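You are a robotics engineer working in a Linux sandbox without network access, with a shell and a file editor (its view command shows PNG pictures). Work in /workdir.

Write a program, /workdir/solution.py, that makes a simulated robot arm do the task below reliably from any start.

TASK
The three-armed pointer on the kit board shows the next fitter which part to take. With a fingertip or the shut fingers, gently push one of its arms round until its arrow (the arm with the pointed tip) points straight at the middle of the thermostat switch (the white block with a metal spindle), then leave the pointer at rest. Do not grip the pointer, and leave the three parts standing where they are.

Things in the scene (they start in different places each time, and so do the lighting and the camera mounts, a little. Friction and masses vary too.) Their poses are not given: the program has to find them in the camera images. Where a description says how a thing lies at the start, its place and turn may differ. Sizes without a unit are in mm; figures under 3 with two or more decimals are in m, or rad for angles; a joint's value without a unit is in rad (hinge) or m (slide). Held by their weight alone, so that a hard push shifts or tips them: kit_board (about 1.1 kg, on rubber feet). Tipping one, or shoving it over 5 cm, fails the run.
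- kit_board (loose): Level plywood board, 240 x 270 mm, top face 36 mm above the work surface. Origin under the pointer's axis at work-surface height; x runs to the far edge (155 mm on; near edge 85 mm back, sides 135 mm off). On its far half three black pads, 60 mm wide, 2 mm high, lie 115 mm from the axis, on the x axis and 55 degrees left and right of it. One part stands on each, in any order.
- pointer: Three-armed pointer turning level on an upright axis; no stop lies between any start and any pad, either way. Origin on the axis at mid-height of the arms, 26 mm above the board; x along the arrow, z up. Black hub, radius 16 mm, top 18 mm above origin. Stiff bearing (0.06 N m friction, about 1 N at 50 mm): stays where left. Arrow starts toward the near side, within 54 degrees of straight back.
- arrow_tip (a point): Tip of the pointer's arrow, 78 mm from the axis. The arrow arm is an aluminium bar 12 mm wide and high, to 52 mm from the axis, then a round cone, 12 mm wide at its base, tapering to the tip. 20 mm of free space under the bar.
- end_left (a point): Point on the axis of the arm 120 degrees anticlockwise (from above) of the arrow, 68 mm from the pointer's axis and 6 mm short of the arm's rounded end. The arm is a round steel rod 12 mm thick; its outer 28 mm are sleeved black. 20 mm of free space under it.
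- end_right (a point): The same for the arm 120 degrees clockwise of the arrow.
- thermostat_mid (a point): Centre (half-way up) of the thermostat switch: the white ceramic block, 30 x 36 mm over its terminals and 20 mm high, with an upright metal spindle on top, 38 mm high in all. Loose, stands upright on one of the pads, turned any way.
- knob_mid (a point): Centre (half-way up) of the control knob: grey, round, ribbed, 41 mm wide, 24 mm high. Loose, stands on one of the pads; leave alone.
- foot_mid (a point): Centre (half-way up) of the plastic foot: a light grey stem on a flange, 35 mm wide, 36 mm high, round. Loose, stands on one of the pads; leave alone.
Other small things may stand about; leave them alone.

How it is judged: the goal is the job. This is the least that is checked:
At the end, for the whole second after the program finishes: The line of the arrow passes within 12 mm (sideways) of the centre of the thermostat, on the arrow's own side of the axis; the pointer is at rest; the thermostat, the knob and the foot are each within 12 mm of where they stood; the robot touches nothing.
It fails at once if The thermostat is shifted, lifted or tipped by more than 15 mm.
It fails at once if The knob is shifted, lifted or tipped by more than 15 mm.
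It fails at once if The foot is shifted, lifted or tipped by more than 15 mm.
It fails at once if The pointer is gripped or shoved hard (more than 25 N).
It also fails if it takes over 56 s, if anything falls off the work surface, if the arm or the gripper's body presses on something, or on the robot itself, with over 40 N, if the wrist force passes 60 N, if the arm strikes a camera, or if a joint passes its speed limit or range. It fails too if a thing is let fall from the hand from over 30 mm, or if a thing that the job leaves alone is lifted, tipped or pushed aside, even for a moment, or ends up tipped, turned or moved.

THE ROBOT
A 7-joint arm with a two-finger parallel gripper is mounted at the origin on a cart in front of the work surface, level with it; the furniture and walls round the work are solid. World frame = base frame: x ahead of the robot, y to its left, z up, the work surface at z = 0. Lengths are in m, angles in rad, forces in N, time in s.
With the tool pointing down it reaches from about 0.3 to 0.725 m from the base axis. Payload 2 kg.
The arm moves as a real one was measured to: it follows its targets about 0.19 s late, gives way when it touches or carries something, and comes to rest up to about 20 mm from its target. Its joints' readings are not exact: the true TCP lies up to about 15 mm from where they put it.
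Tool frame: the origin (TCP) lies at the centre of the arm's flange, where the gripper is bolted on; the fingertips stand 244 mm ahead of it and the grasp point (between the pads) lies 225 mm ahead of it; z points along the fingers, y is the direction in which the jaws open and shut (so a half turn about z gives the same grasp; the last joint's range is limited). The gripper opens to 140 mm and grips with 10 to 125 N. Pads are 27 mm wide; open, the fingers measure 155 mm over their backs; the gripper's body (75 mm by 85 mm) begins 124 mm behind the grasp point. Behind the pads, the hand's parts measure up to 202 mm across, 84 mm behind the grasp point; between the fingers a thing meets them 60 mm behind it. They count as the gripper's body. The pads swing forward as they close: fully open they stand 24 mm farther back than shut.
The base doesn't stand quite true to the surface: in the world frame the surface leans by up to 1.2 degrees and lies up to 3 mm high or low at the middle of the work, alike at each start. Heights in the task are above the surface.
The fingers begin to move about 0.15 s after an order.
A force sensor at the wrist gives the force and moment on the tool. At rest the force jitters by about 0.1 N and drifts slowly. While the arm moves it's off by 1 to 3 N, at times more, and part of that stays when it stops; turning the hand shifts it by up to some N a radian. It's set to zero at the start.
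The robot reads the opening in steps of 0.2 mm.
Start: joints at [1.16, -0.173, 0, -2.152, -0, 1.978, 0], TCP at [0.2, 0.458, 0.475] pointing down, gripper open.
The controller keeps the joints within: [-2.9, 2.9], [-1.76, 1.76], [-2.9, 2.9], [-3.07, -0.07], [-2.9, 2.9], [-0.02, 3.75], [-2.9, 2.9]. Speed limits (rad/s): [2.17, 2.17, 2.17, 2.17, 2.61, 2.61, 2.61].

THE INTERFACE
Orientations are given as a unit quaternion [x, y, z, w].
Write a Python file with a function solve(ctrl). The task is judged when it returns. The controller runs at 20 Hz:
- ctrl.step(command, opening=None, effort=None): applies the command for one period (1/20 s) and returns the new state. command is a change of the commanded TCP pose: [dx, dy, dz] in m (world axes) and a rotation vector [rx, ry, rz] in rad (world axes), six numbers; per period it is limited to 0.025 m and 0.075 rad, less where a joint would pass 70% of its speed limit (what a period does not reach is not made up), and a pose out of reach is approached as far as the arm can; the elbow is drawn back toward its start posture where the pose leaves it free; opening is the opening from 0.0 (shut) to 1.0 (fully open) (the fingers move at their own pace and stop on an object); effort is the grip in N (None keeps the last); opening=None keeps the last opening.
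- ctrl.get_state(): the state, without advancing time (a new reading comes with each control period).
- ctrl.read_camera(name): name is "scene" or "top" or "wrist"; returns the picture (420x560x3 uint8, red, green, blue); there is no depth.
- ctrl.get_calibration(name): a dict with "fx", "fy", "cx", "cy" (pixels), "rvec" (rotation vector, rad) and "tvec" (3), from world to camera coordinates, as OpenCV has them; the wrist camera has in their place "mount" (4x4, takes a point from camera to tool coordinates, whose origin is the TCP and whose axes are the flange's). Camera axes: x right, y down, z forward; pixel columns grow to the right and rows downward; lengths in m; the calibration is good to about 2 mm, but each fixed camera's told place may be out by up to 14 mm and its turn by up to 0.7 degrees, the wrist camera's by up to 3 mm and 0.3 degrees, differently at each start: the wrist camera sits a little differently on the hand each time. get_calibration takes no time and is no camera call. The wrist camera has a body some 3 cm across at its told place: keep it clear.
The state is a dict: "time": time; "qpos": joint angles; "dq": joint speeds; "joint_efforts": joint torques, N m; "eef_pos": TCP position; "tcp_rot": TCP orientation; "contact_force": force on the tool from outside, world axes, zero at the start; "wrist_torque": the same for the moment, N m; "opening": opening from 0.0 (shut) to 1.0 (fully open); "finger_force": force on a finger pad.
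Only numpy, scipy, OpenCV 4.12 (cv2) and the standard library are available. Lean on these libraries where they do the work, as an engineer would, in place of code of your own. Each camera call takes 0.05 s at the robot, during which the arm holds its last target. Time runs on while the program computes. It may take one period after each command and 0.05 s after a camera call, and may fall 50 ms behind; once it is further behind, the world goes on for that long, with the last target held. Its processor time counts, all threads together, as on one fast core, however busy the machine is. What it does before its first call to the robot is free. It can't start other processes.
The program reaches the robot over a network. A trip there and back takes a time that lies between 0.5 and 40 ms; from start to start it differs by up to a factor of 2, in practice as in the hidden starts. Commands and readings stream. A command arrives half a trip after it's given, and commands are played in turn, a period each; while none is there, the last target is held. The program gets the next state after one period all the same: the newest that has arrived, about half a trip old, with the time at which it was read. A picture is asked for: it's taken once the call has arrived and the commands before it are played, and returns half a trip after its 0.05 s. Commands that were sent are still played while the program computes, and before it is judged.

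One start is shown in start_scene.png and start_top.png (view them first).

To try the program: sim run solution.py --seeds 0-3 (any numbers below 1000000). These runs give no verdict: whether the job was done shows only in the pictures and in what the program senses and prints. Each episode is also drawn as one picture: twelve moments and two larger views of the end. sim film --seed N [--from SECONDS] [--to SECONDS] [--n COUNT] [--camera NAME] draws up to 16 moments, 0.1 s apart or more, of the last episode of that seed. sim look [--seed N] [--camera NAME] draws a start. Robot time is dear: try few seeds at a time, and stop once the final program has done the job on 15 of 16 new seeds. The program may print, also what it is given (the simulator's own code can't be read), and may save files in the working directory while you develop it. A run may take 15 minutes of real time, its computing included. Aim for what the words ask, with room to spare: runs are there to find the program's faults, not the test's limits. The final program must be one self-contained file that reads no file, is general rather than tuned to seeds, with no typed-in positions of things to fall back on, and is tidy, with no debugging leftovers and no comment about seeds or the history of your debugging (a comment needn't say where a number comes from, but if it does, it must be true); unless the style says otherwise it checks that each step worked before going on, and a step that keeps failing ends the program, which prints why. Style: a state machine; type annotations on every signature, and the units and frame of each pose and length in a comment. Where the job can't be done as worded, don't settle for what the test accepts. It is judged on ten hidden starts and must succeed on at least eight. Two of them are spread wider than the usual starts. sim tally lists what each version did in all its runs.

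View /workdir/start_scene.png

View /workdir/start_top.png

```bash
cd /workdir; ls -la; sim --help; sim run --help; sim look --help; sim film --help; nproc; python3 -V
```

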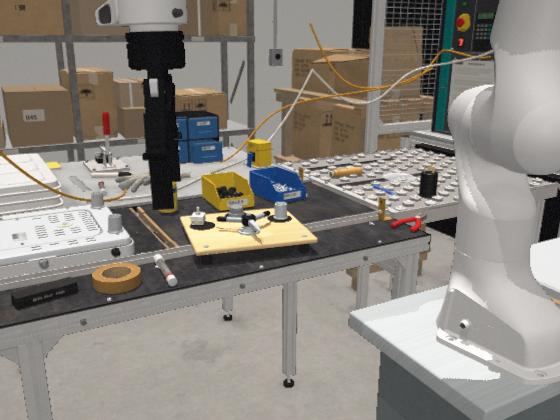

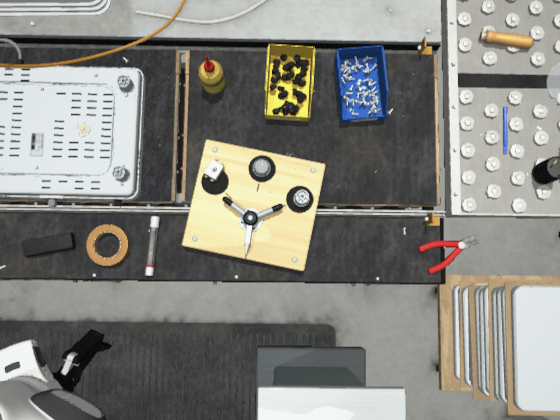

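```text
total 716
drwxr-xr-x  3 agent agent   4096 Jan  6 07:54 .
drwxr-xr-x 23 root  root    4096 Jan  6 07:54 ..
drwxr-xr-x  2 agent agent   4096 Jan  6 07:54 pics
-rw-r--r--  1 agent agent 378732 Jan  1  1970 start_scene.png
-rw-r--r--  1 agent agent 338537 Jan  1  1970 start_top.png
usage: sim [-h] {run,look,film,tally} ...

positional arguments:
  {run,look,film,tally}

options:
  -h, --help            show this help message and exit
usage: sim run [-h] [--seeds SEEDS] [--film] program

positional arguments:
  program

options:
  -h, --help     show this help message and exit
  --seeds SEEDS
  --film
usage: sim look [-h] [--seed SEED] [--camera CAMERA]

options:
  -h, --help       show this help message and exit
  --seed SEED
  --camera CAMERA
usage: sim film [-h] [--seed SEED] [--from START] [--to STOP] [--n N]
                [--camera CAMERA]

options:
  -h, --help       show this help message and exit
  --seed SEED
  --from START
  --to STOP
  --n N
  --camera CAMERA
4
Python 3.13.15
```

```bash
cd /workdir; for s in 0 1 2 3 4 5 6 7; do sim look --seed $s --camera top; done; sim look --seed 0 --camera wrist; ls pics; sim tally
cat > probe.py <<'E'
import numpy as np, cv2
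def solve(ctrl):
    print(ctrl.get_state())
    for n in ("scene","top","wrist"):
        print(n, ctrl.get_calibration(n))
E
sim run probe.py --seeds 0
```

```text
picture: /workdir/pics/look_1.png
picture: /workdir/pics/look_2.png
picture: /workdir/pics/look_3.png
picture: /workdir/pics/look_4.png
picture: /workdir/pics/look_5.png
picture: /workdir/pics/look_6.png
picture: /workdir/pics/look_7.png
picture: /workdir/pics/look_8.png
picture: /workdir/pics/look_9.png
look_1.png
look_2.png
look_3.png
look_4.png
look_5.png
look_6.png
look_7.png
look_8.png
look_9.png
no runs yet
seed 0: ran (1.3 s)
  peaks (forces smoothed over 0.04 s; joint_speed as a share of its limit): {'wrist_N': 0.05, 'joint_speed': 0.0}
  printed:
    {'time': 0.0, 'qpos': array([ 1.15999216e+00, -1.70562450e-01,  1.46808925e-05, -2.15258040e+00,
           -3.49359266e-07,  1.97839706e+00,  1.45360780e-05]), 'dq': array([-0.00356535, -0.00179788, -0.00276817, -0.00025667,  0.00155108,
            0.0054964 ,  0.00052548]), 'joint_efforts': array([  0.21380051, -26.24533991,   0.08929652,  24.19636498,
             0.65709944,   2.6311467 ,  -0.02812169]), 'eef_pos': array([0.19976347, 0.45862582, 0.47326015]), 'tcp_rot': array([ 0.83646341,  0.54801979, -0.00151359,  0.00099336]), 'contact_force': array([0., 0., 0.]), 'wrist_torque': array([-0.00152784, -0.00098826, -0.00229811]), 'finger_force': 0.0, 'opening': 0.9999428571428571}
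    scene {'fx': 539.8846924287369, 'fy': 539.8846924287369, 'cx': 271.7611028392867, 'cy': 206.29971967637783, 'rvec': array([ 1.05045141, -1.87515676,  1.32885223]), 'tvec': array([0.33083331, 0.16846984, 0.90220415])}
    top {'fx': 621.0829235152252, 'fy': 621.0829235152252, 'cx': 280.2944095644288, 'cy': 210.07658575163907, 'rvec': array([ 2.15949965, -2.16545951,  0.13443528]), 'tvec': array([0.13370906, 0.5393338 , 1.32334769])}
    wrist {'fx': 439.3180437536436, 'fy': 439.3180437536436, 'cx': 283.34354827550715, 'cy': 205.11152029666383, 'mount': array([[ 1.53400285e-04,  9.78239868e-01,  2.07477074e-01,
            -7.00450238e-02],
           [-9.99999856e-01,  4.35584876e-05,  5.33984847e-04,
             1.23661772e-02],
           [ 5.13327879e-04, -2.07477126e-01,  9.78239735e-01,
             1.90737406e-02],
           [ 0.00000000e+00,  0.00000000e+00,  0.00000000e+00,
             1.00000000e+00]])}
1 run
```

```bash
cd /workdir; python3 -c "
import cv2,numpy as np
ims=[cv2.imread(f'pics/look_{i}.png') for i in range(1,10)]
print([i.shape for i in ims])
cv2.imwrite('m.png',np.vstack([np.hstack(ims[i:i+3]) for i in (0,3,6)]))"; ls -R .
```

View /workdir/m.png

```text
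[(420, 560, 3), (420, 560, 3), (420, 560, 3), (420, 560, 3), (420, 560, 3), (420, 560, 3), (420, 560, 3), (420, 560, 3), (420, 560, 3)]
.:
m.png
pics
probe.py
start_scene.png
start_top.png

./pics:
look_1.png
look_2.png
look_3.png
look_4.png
look_5.png
look_6.png
look_7.png
look_8.png
look_9.png
```

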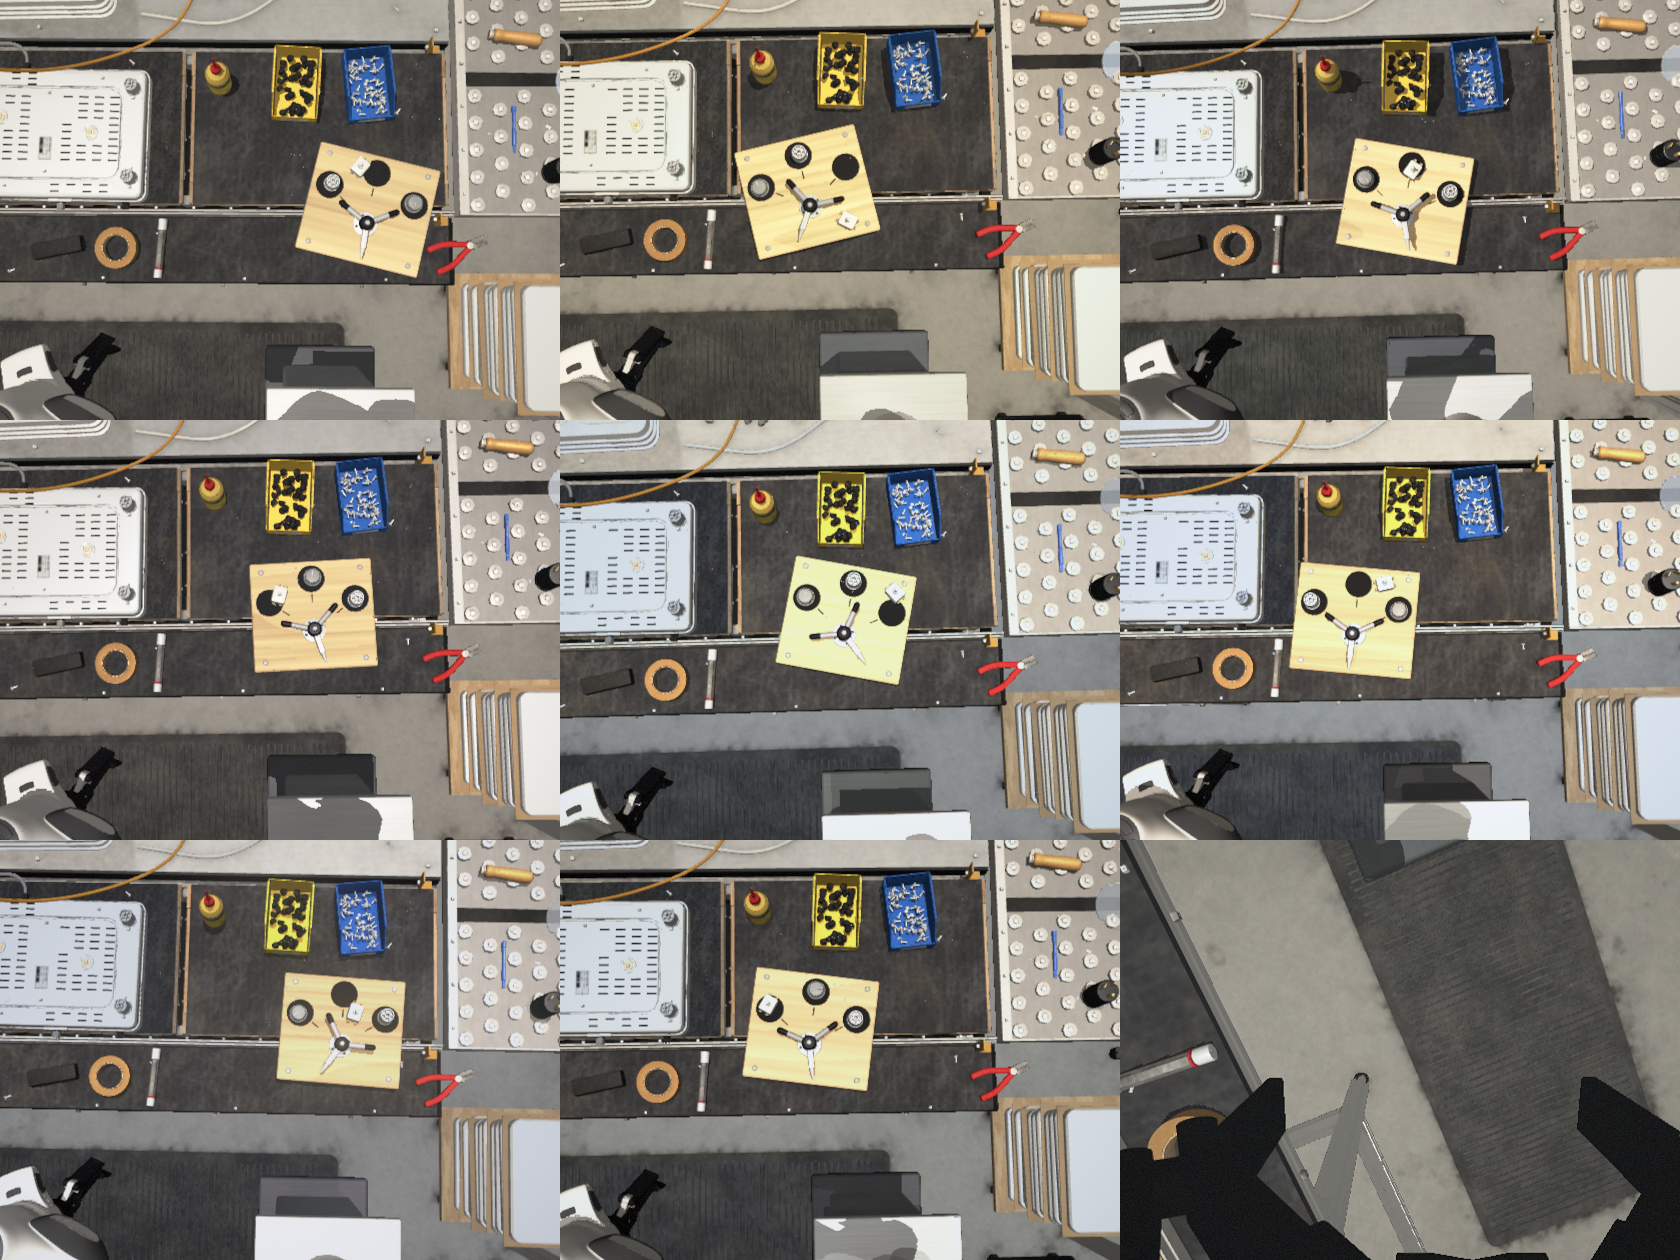

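```bash
cd /workdir; for s in $(seq 8 31); do sim look --seed $s --camera top >/dev/null; done; sim look --seed 1 --camera scene;  sim look --seed 6 --camera scene; cat > mont.py <<'E'
import cv2,numpy as np
idx=list(range(1,9))+list(range(10,34))
out=[]
for s,i in enumerate(idx):
    im=cv2.imread(f'pics/look_{i}.png')
    cv2.imwrite(f'top_{s}.png',im) if 0 else None
    c=cv2.resize(im[100:300,150:470],None,fx=1.5,fy=1.5,interpolation=cv2.INTER_CUBIC)
    cv2.putText(c,str(s),(5,20),0,.7,(0,255,0),2); out.append(c)
cv2.imwrite('m.png',np.vstack([np.hstack(out[i:i+4]) for i in range(0,16,4)]))
cv2.imwrite('m2.png',np.vstack([np.hstack(out[i:i+4]) for i in range(16,32,4)]))
cv2.imwrite('m3.png',np.hstack([cv2.resize(cv2.imread(f'pics/look_{i}.png')[150:300,150:400],None,fx=3.5,fy=3.5,interpolation=cv2.INTER_CUBIC) for i in (34,35)]))
E
python3 mont.py
```

View /workdir/m.png

View /workdir/m2.png

View /workdir/m3.png

```text
picture: /workdir/pics/look_34.png
picture: /workdir/pics/look_35.png
```

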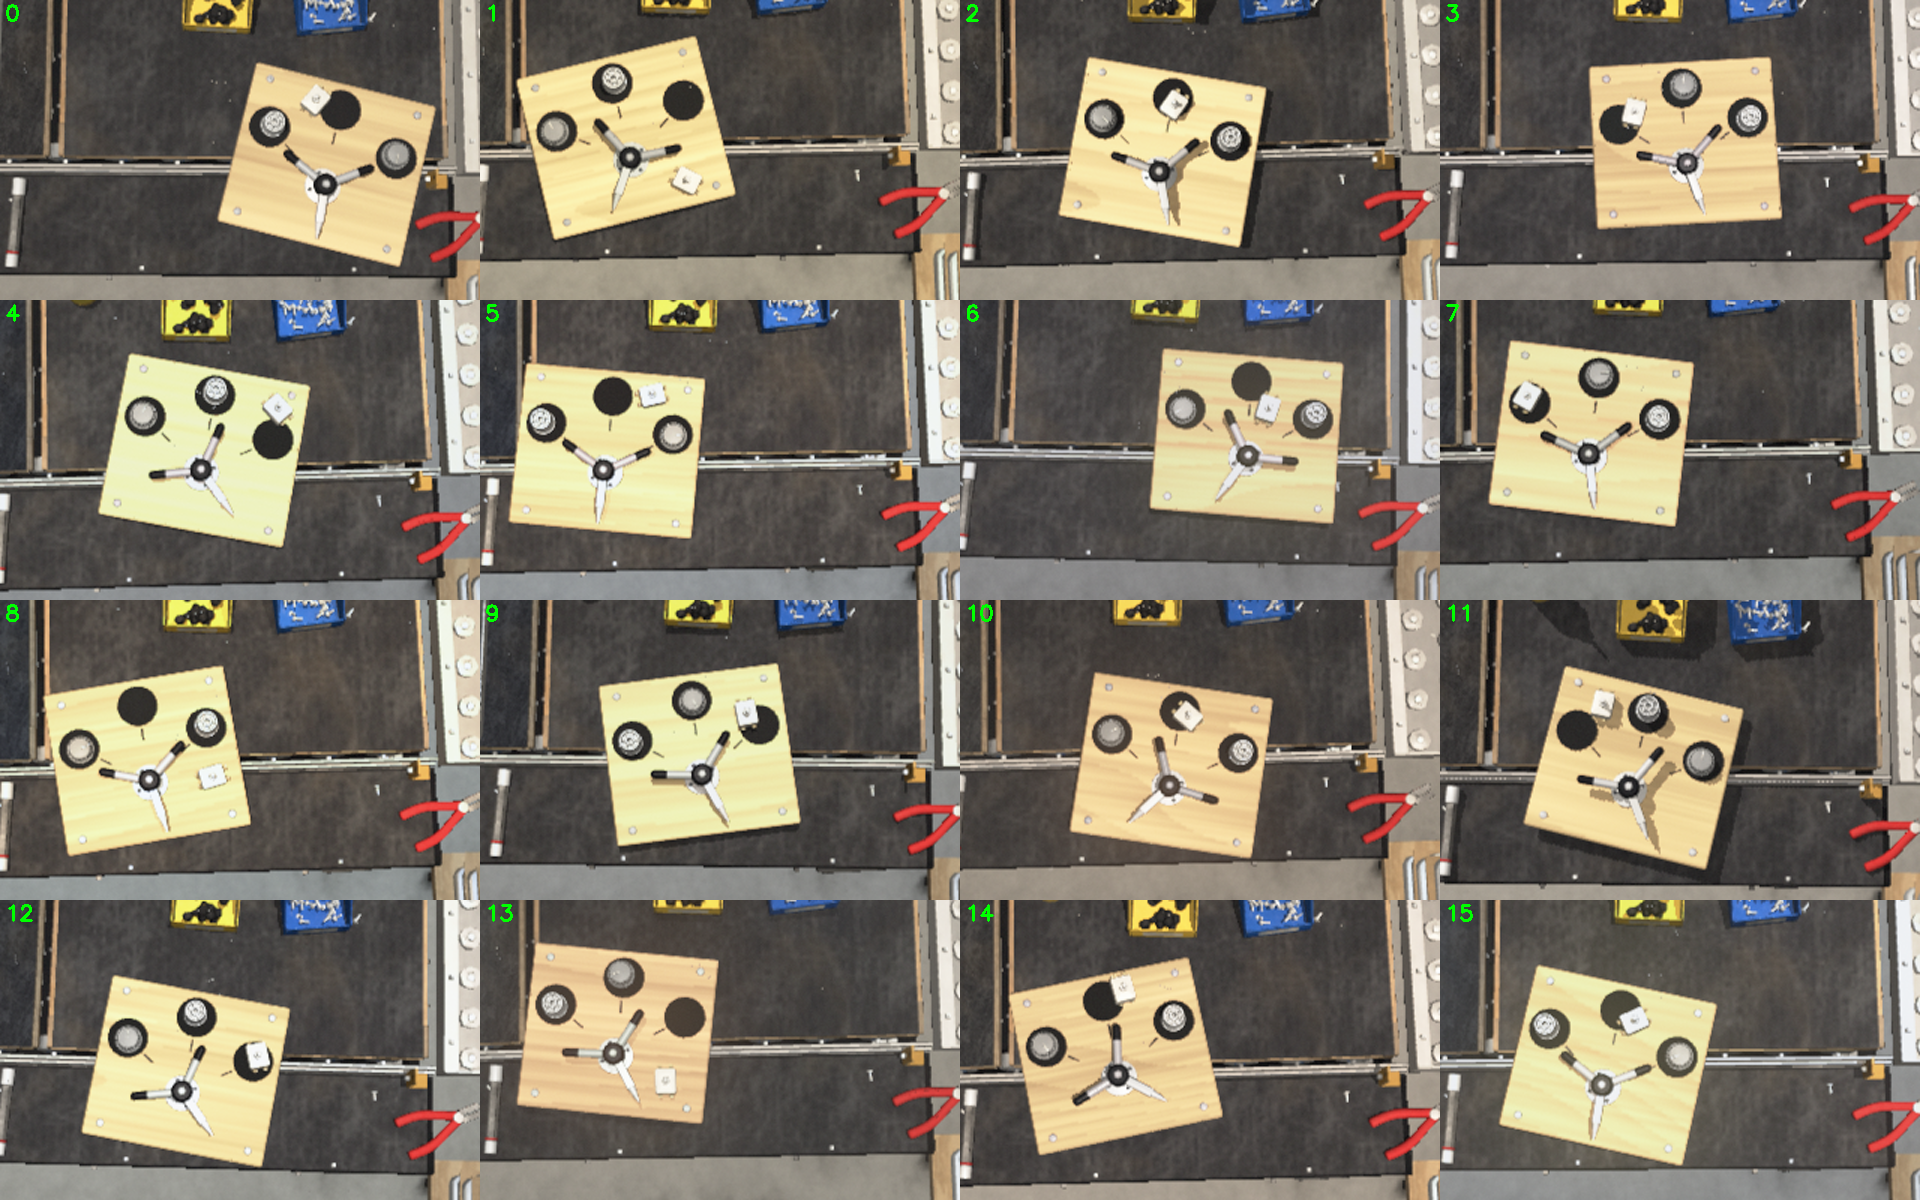

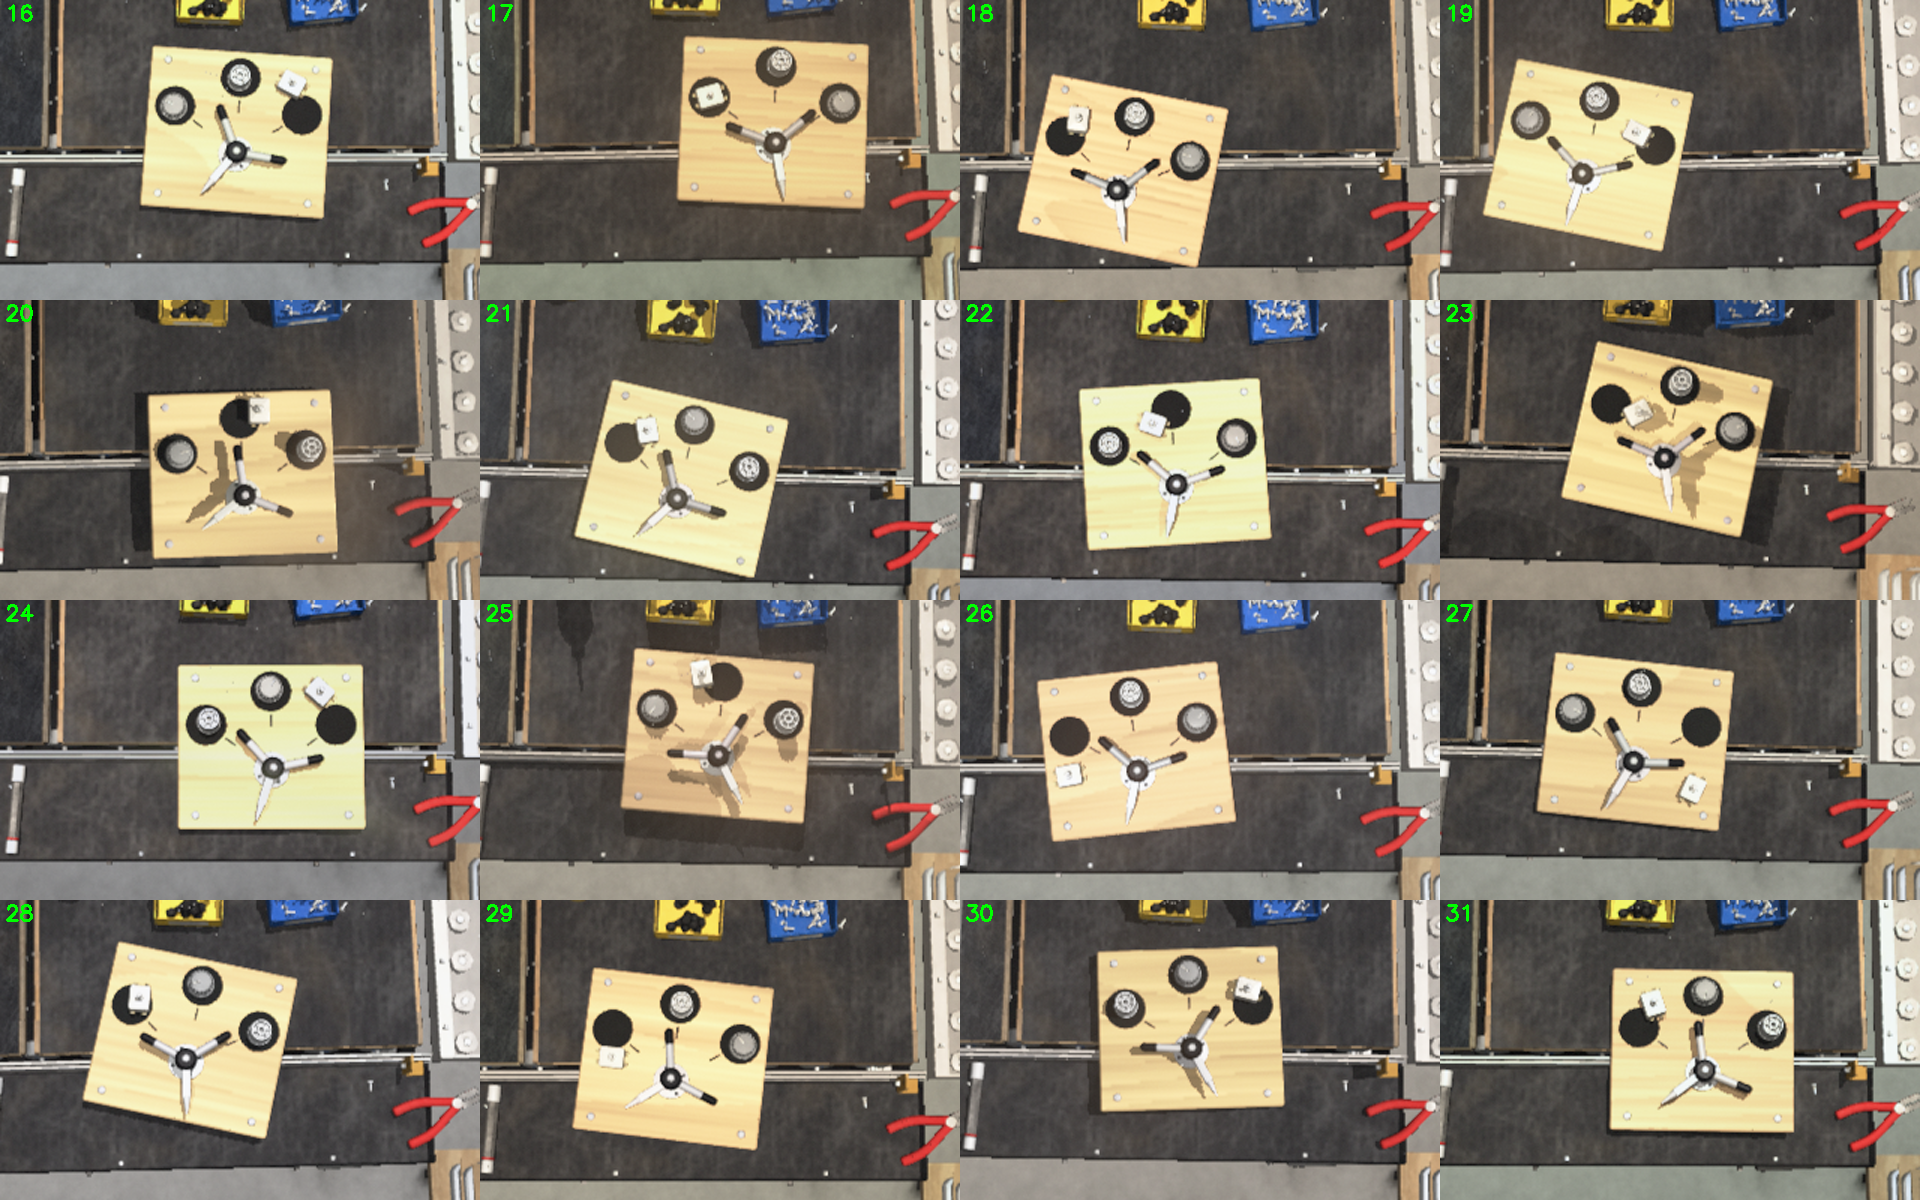

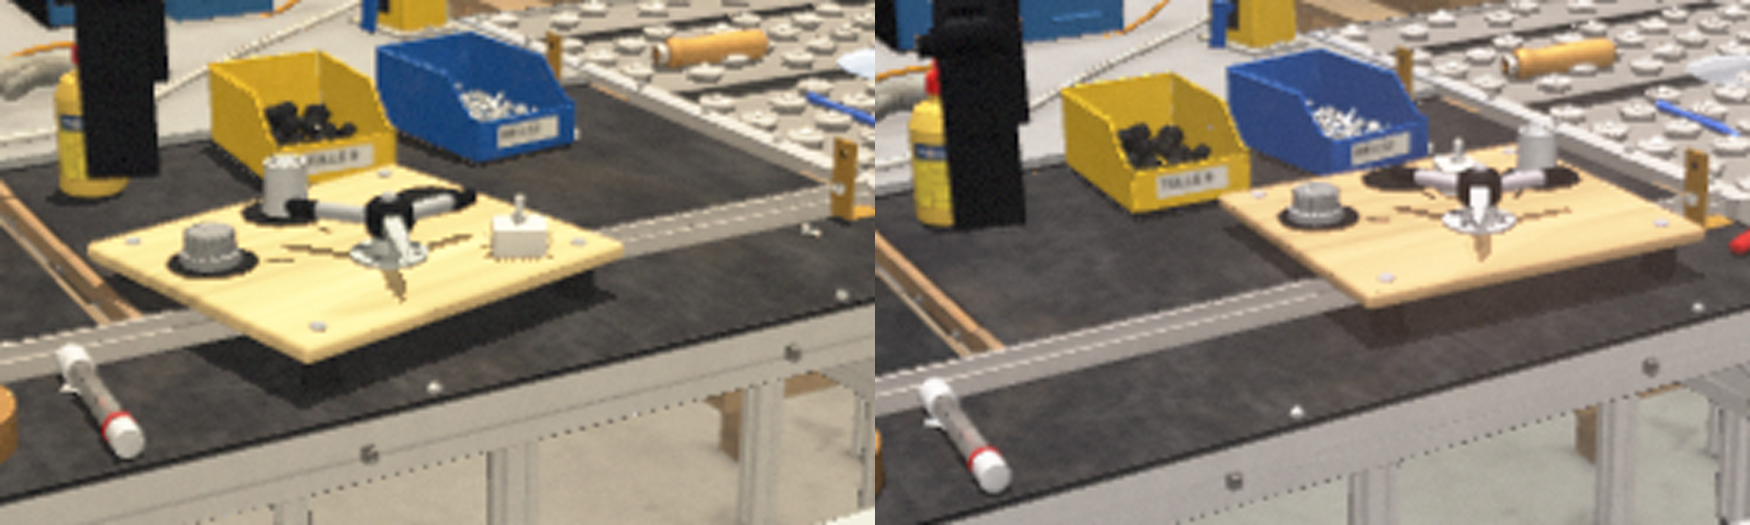

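```bash
cd /workdir; mkdir -p data; cat > probe.py <<'E'
import numpy as np, cv2, pickle, time
from scipy.spatial.transform import Rotation as Rot
def down(yaw): return Rot.from_euler('z',yaw)*Rot.from_euler('x',np.pi)
def solve(ctrl):
    s=ctrl.get_state(); cal={n:ctrl.get_calibration(n) for n in ("top","wrist","scene")}
    im=ctrl.read_camera("top"); c=cal['top']
    K=np.array([[c['fx'],0,c['cx']],[0,c['fy'],c['cy']],[0,0,1]]); R=Rot.from_rotvec(c['rvec']).as_matrix()
    H=K@np.c_[R[:,0],R[:,1],R[:,2]*.036+c['tvec']]@np.array([[.002,0,.2],[0,.002,-.5],[0,0,1]])
    f=cv2.warpPerspective(im,H,(350,500),flags=cv2.WARP_INVERSE_MAP|cv2.INTER_LINEAR).astype(float)
    m=(((np.minimum(f[...,0],f[...,1])-f[...,2])/(f.max(2)+10)>.12)&(f.max(2)>90)).astype('u1')
    m=cv2.morphologyEx(m,cv2.MORPH_OPEN,np.ones((5,5)))
    k=max(cv2.findContours(m,0,2)[0],key=cv2.contourArea); r=cv2.minAreaRect(k); print(r)
    ctr=np.array(r[0])*.002+[.2,-.5]; print(ctr)
    log=[]; shots=[]; cp=s['eef_pos'].copy(); cr=Rot.from_quat(s['tcp_rot'])
    def go(p,yaw,T,op,hold=20):
        nonlocal cp,cr
        dp=np.array(p)-cp; dr=(down(yaw)*cr.inv()).as_rotvec(); n=int(T*20)
        u=np.linspace(0,1,n+1); u=np.diff(u*u*(3-2*u))
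        for d in list(u)+[0]*hold:
            st=ctrl.step(np.r_[dp*d,dr*d],op); cp=cp+dp*d; cr=Rot.from_rotvec(dr*d)*cr
            log.append((cp.copy(),cr.as_quat(),st))
        shots.append((ctrl.read_camera('wrist'),ctrl.get_state(),ctrl.read_camera('scene')))
        print(round(st['time'],2),np.round((st['eef_pos']-cp)*1e3,1),np.round(np.degrees((Rot.from_quat(st['tcp_rot'])*cr.inv()).as_rotvec()),2),st['contact_force'].round(1))
    x,y=ctr
    go([x+.03,y,.42],0,3,1)
    go([x+.03,y,.42],0,.5,0)
    go([x+.01,y,.34],0,1.5,0)
    go([x-.035,y+.045,.34],np.pi/2,2.5,0)
    go([x-.035,y-.045,.34],-np.pi/2,4,0)
    for i in range(3): go([x-.035+.002*(i+1),y-.045,.34],-np.pi/2,.2,0,8)
    go([x+.02,y-.045,.34],-np.pi/2,4,0)
    pickle.dump((cal,im,log,shots),open(f'data/p_{int(x*1000)}_{int(y*1000)}.pk','wb'))
E
sim run probe.py --seeds 6,23; ls data
```

```text
seed 6: ran (25.87 s)
  peaks (forces smoothed over 0.04 s; joint_speed as a share of its limit): {'wrist_N': 14.23, 'joint_speed': 0.73}
  printed:
    ((180.71539306640625, 236.87692260742188), (136.51171875, 121.92310333251953), 86.8201675415039)
    [ 0.56143079 -0.02624615]
    4.06 [-4.2  1.3 -4.4] [-0.18 -0.73 -0.31] [ 0.7 -1.4  0.1]
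    5.69 [-3.3  1.3 -5.1] [ 0.7  -0.72 -0.19] [ 0.5 -1.6  0.4]
    8.32 [ 0.5  0.8 -0.2] [ 0.75  0.62 -0.13] [ 0.9 -1.4  0.5]
    11.96 [ 5.8 -0.1 -5.6] [ 0.94  1.47 -1.41] [-0.5 -0.2  0.1]
    17.09 [-20.5  82.3 -16.1] [ -4.21  -0.07 -54.15] [-1.8 -2.3 -0. ]
    17.82 [-22.5  82.3 -16.1] [ -4.21  -0.09 -54.15] [-1.7 -2.4 -0. ]
    18.56 [-24.2  82.8 -16.1] [ -4.24  -0.25 -54.14] [-1.7 -2.2  0.3]
    19.29 [-26.1  83.2 -16.1] [ -4.26  -0.32 -54.1 ] [-2.  -2.1  0.3]
    24.43 [-39.6  97.2 -14.6] [ -4.31   0.23 -55.06] [-2.3 -2.6  0.2]
seed 23: ran (25.89 s)
  peaks (forces smoothed over 0.04 s; joint_speed as a share of its limit): {'wrist_N': 12.72, 'joint_speed': 0.72}
  printed:
    ((179.14028930664062, 271.6778869628906), (136.25225830078125, 121.63089752197266), 78.31063079833984)
    [0.55828058 0.04335577]
    4.06 [-4.7 -0.8 -4. ] [ 0.07 -0.5   1.29] [-0.8 -1.9  0.3]
    5.69 [-4.  -0.4 -4.6] [ 0.8  -0.41  1.11] [-0.8 -1.6  0.2]
    8.33 [ 0.5 -0.2 -0.2] [0.82 0.7  0.92] [-0.6 -1.8  0.2]
    11.97 [ 5.9  0.4 -5.6] [ 0.76  1.53 -1.41] [-0.1  0.8  0.5]
    17.1 [-14.   56.4 -17. ] [ -3.39   0.14 -49.72] [-4.   0.1 -0.3]
    17.84 [-16.   56.5 -17. ] [ -3.39   0.14 -49.7 ] [-3.9 -0.  -0.1]
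    18.57 [-17.8  57.5 -17. ] [-3.410e+00 -1.000e-02 -4.962e+01] [-4.2  0.1 -0.2]
    19.31 [-19.7  57.9 -17. ] [ -3.43  -0.09 -49.6 ] [-4.2  0.2 -0.1]
    24.44 [-35.8  72.5 -15.1] [ -3.61   0.38 -50.72] [-4.1  0.  -0.1]
seed 6 drawn, picture: /workdir/pics/film_3_6.png
seed 23 drawn, picture: /workdir/pics/film_3_23.png
2 run
p_558_43.pk
p_561_-26.pk
```

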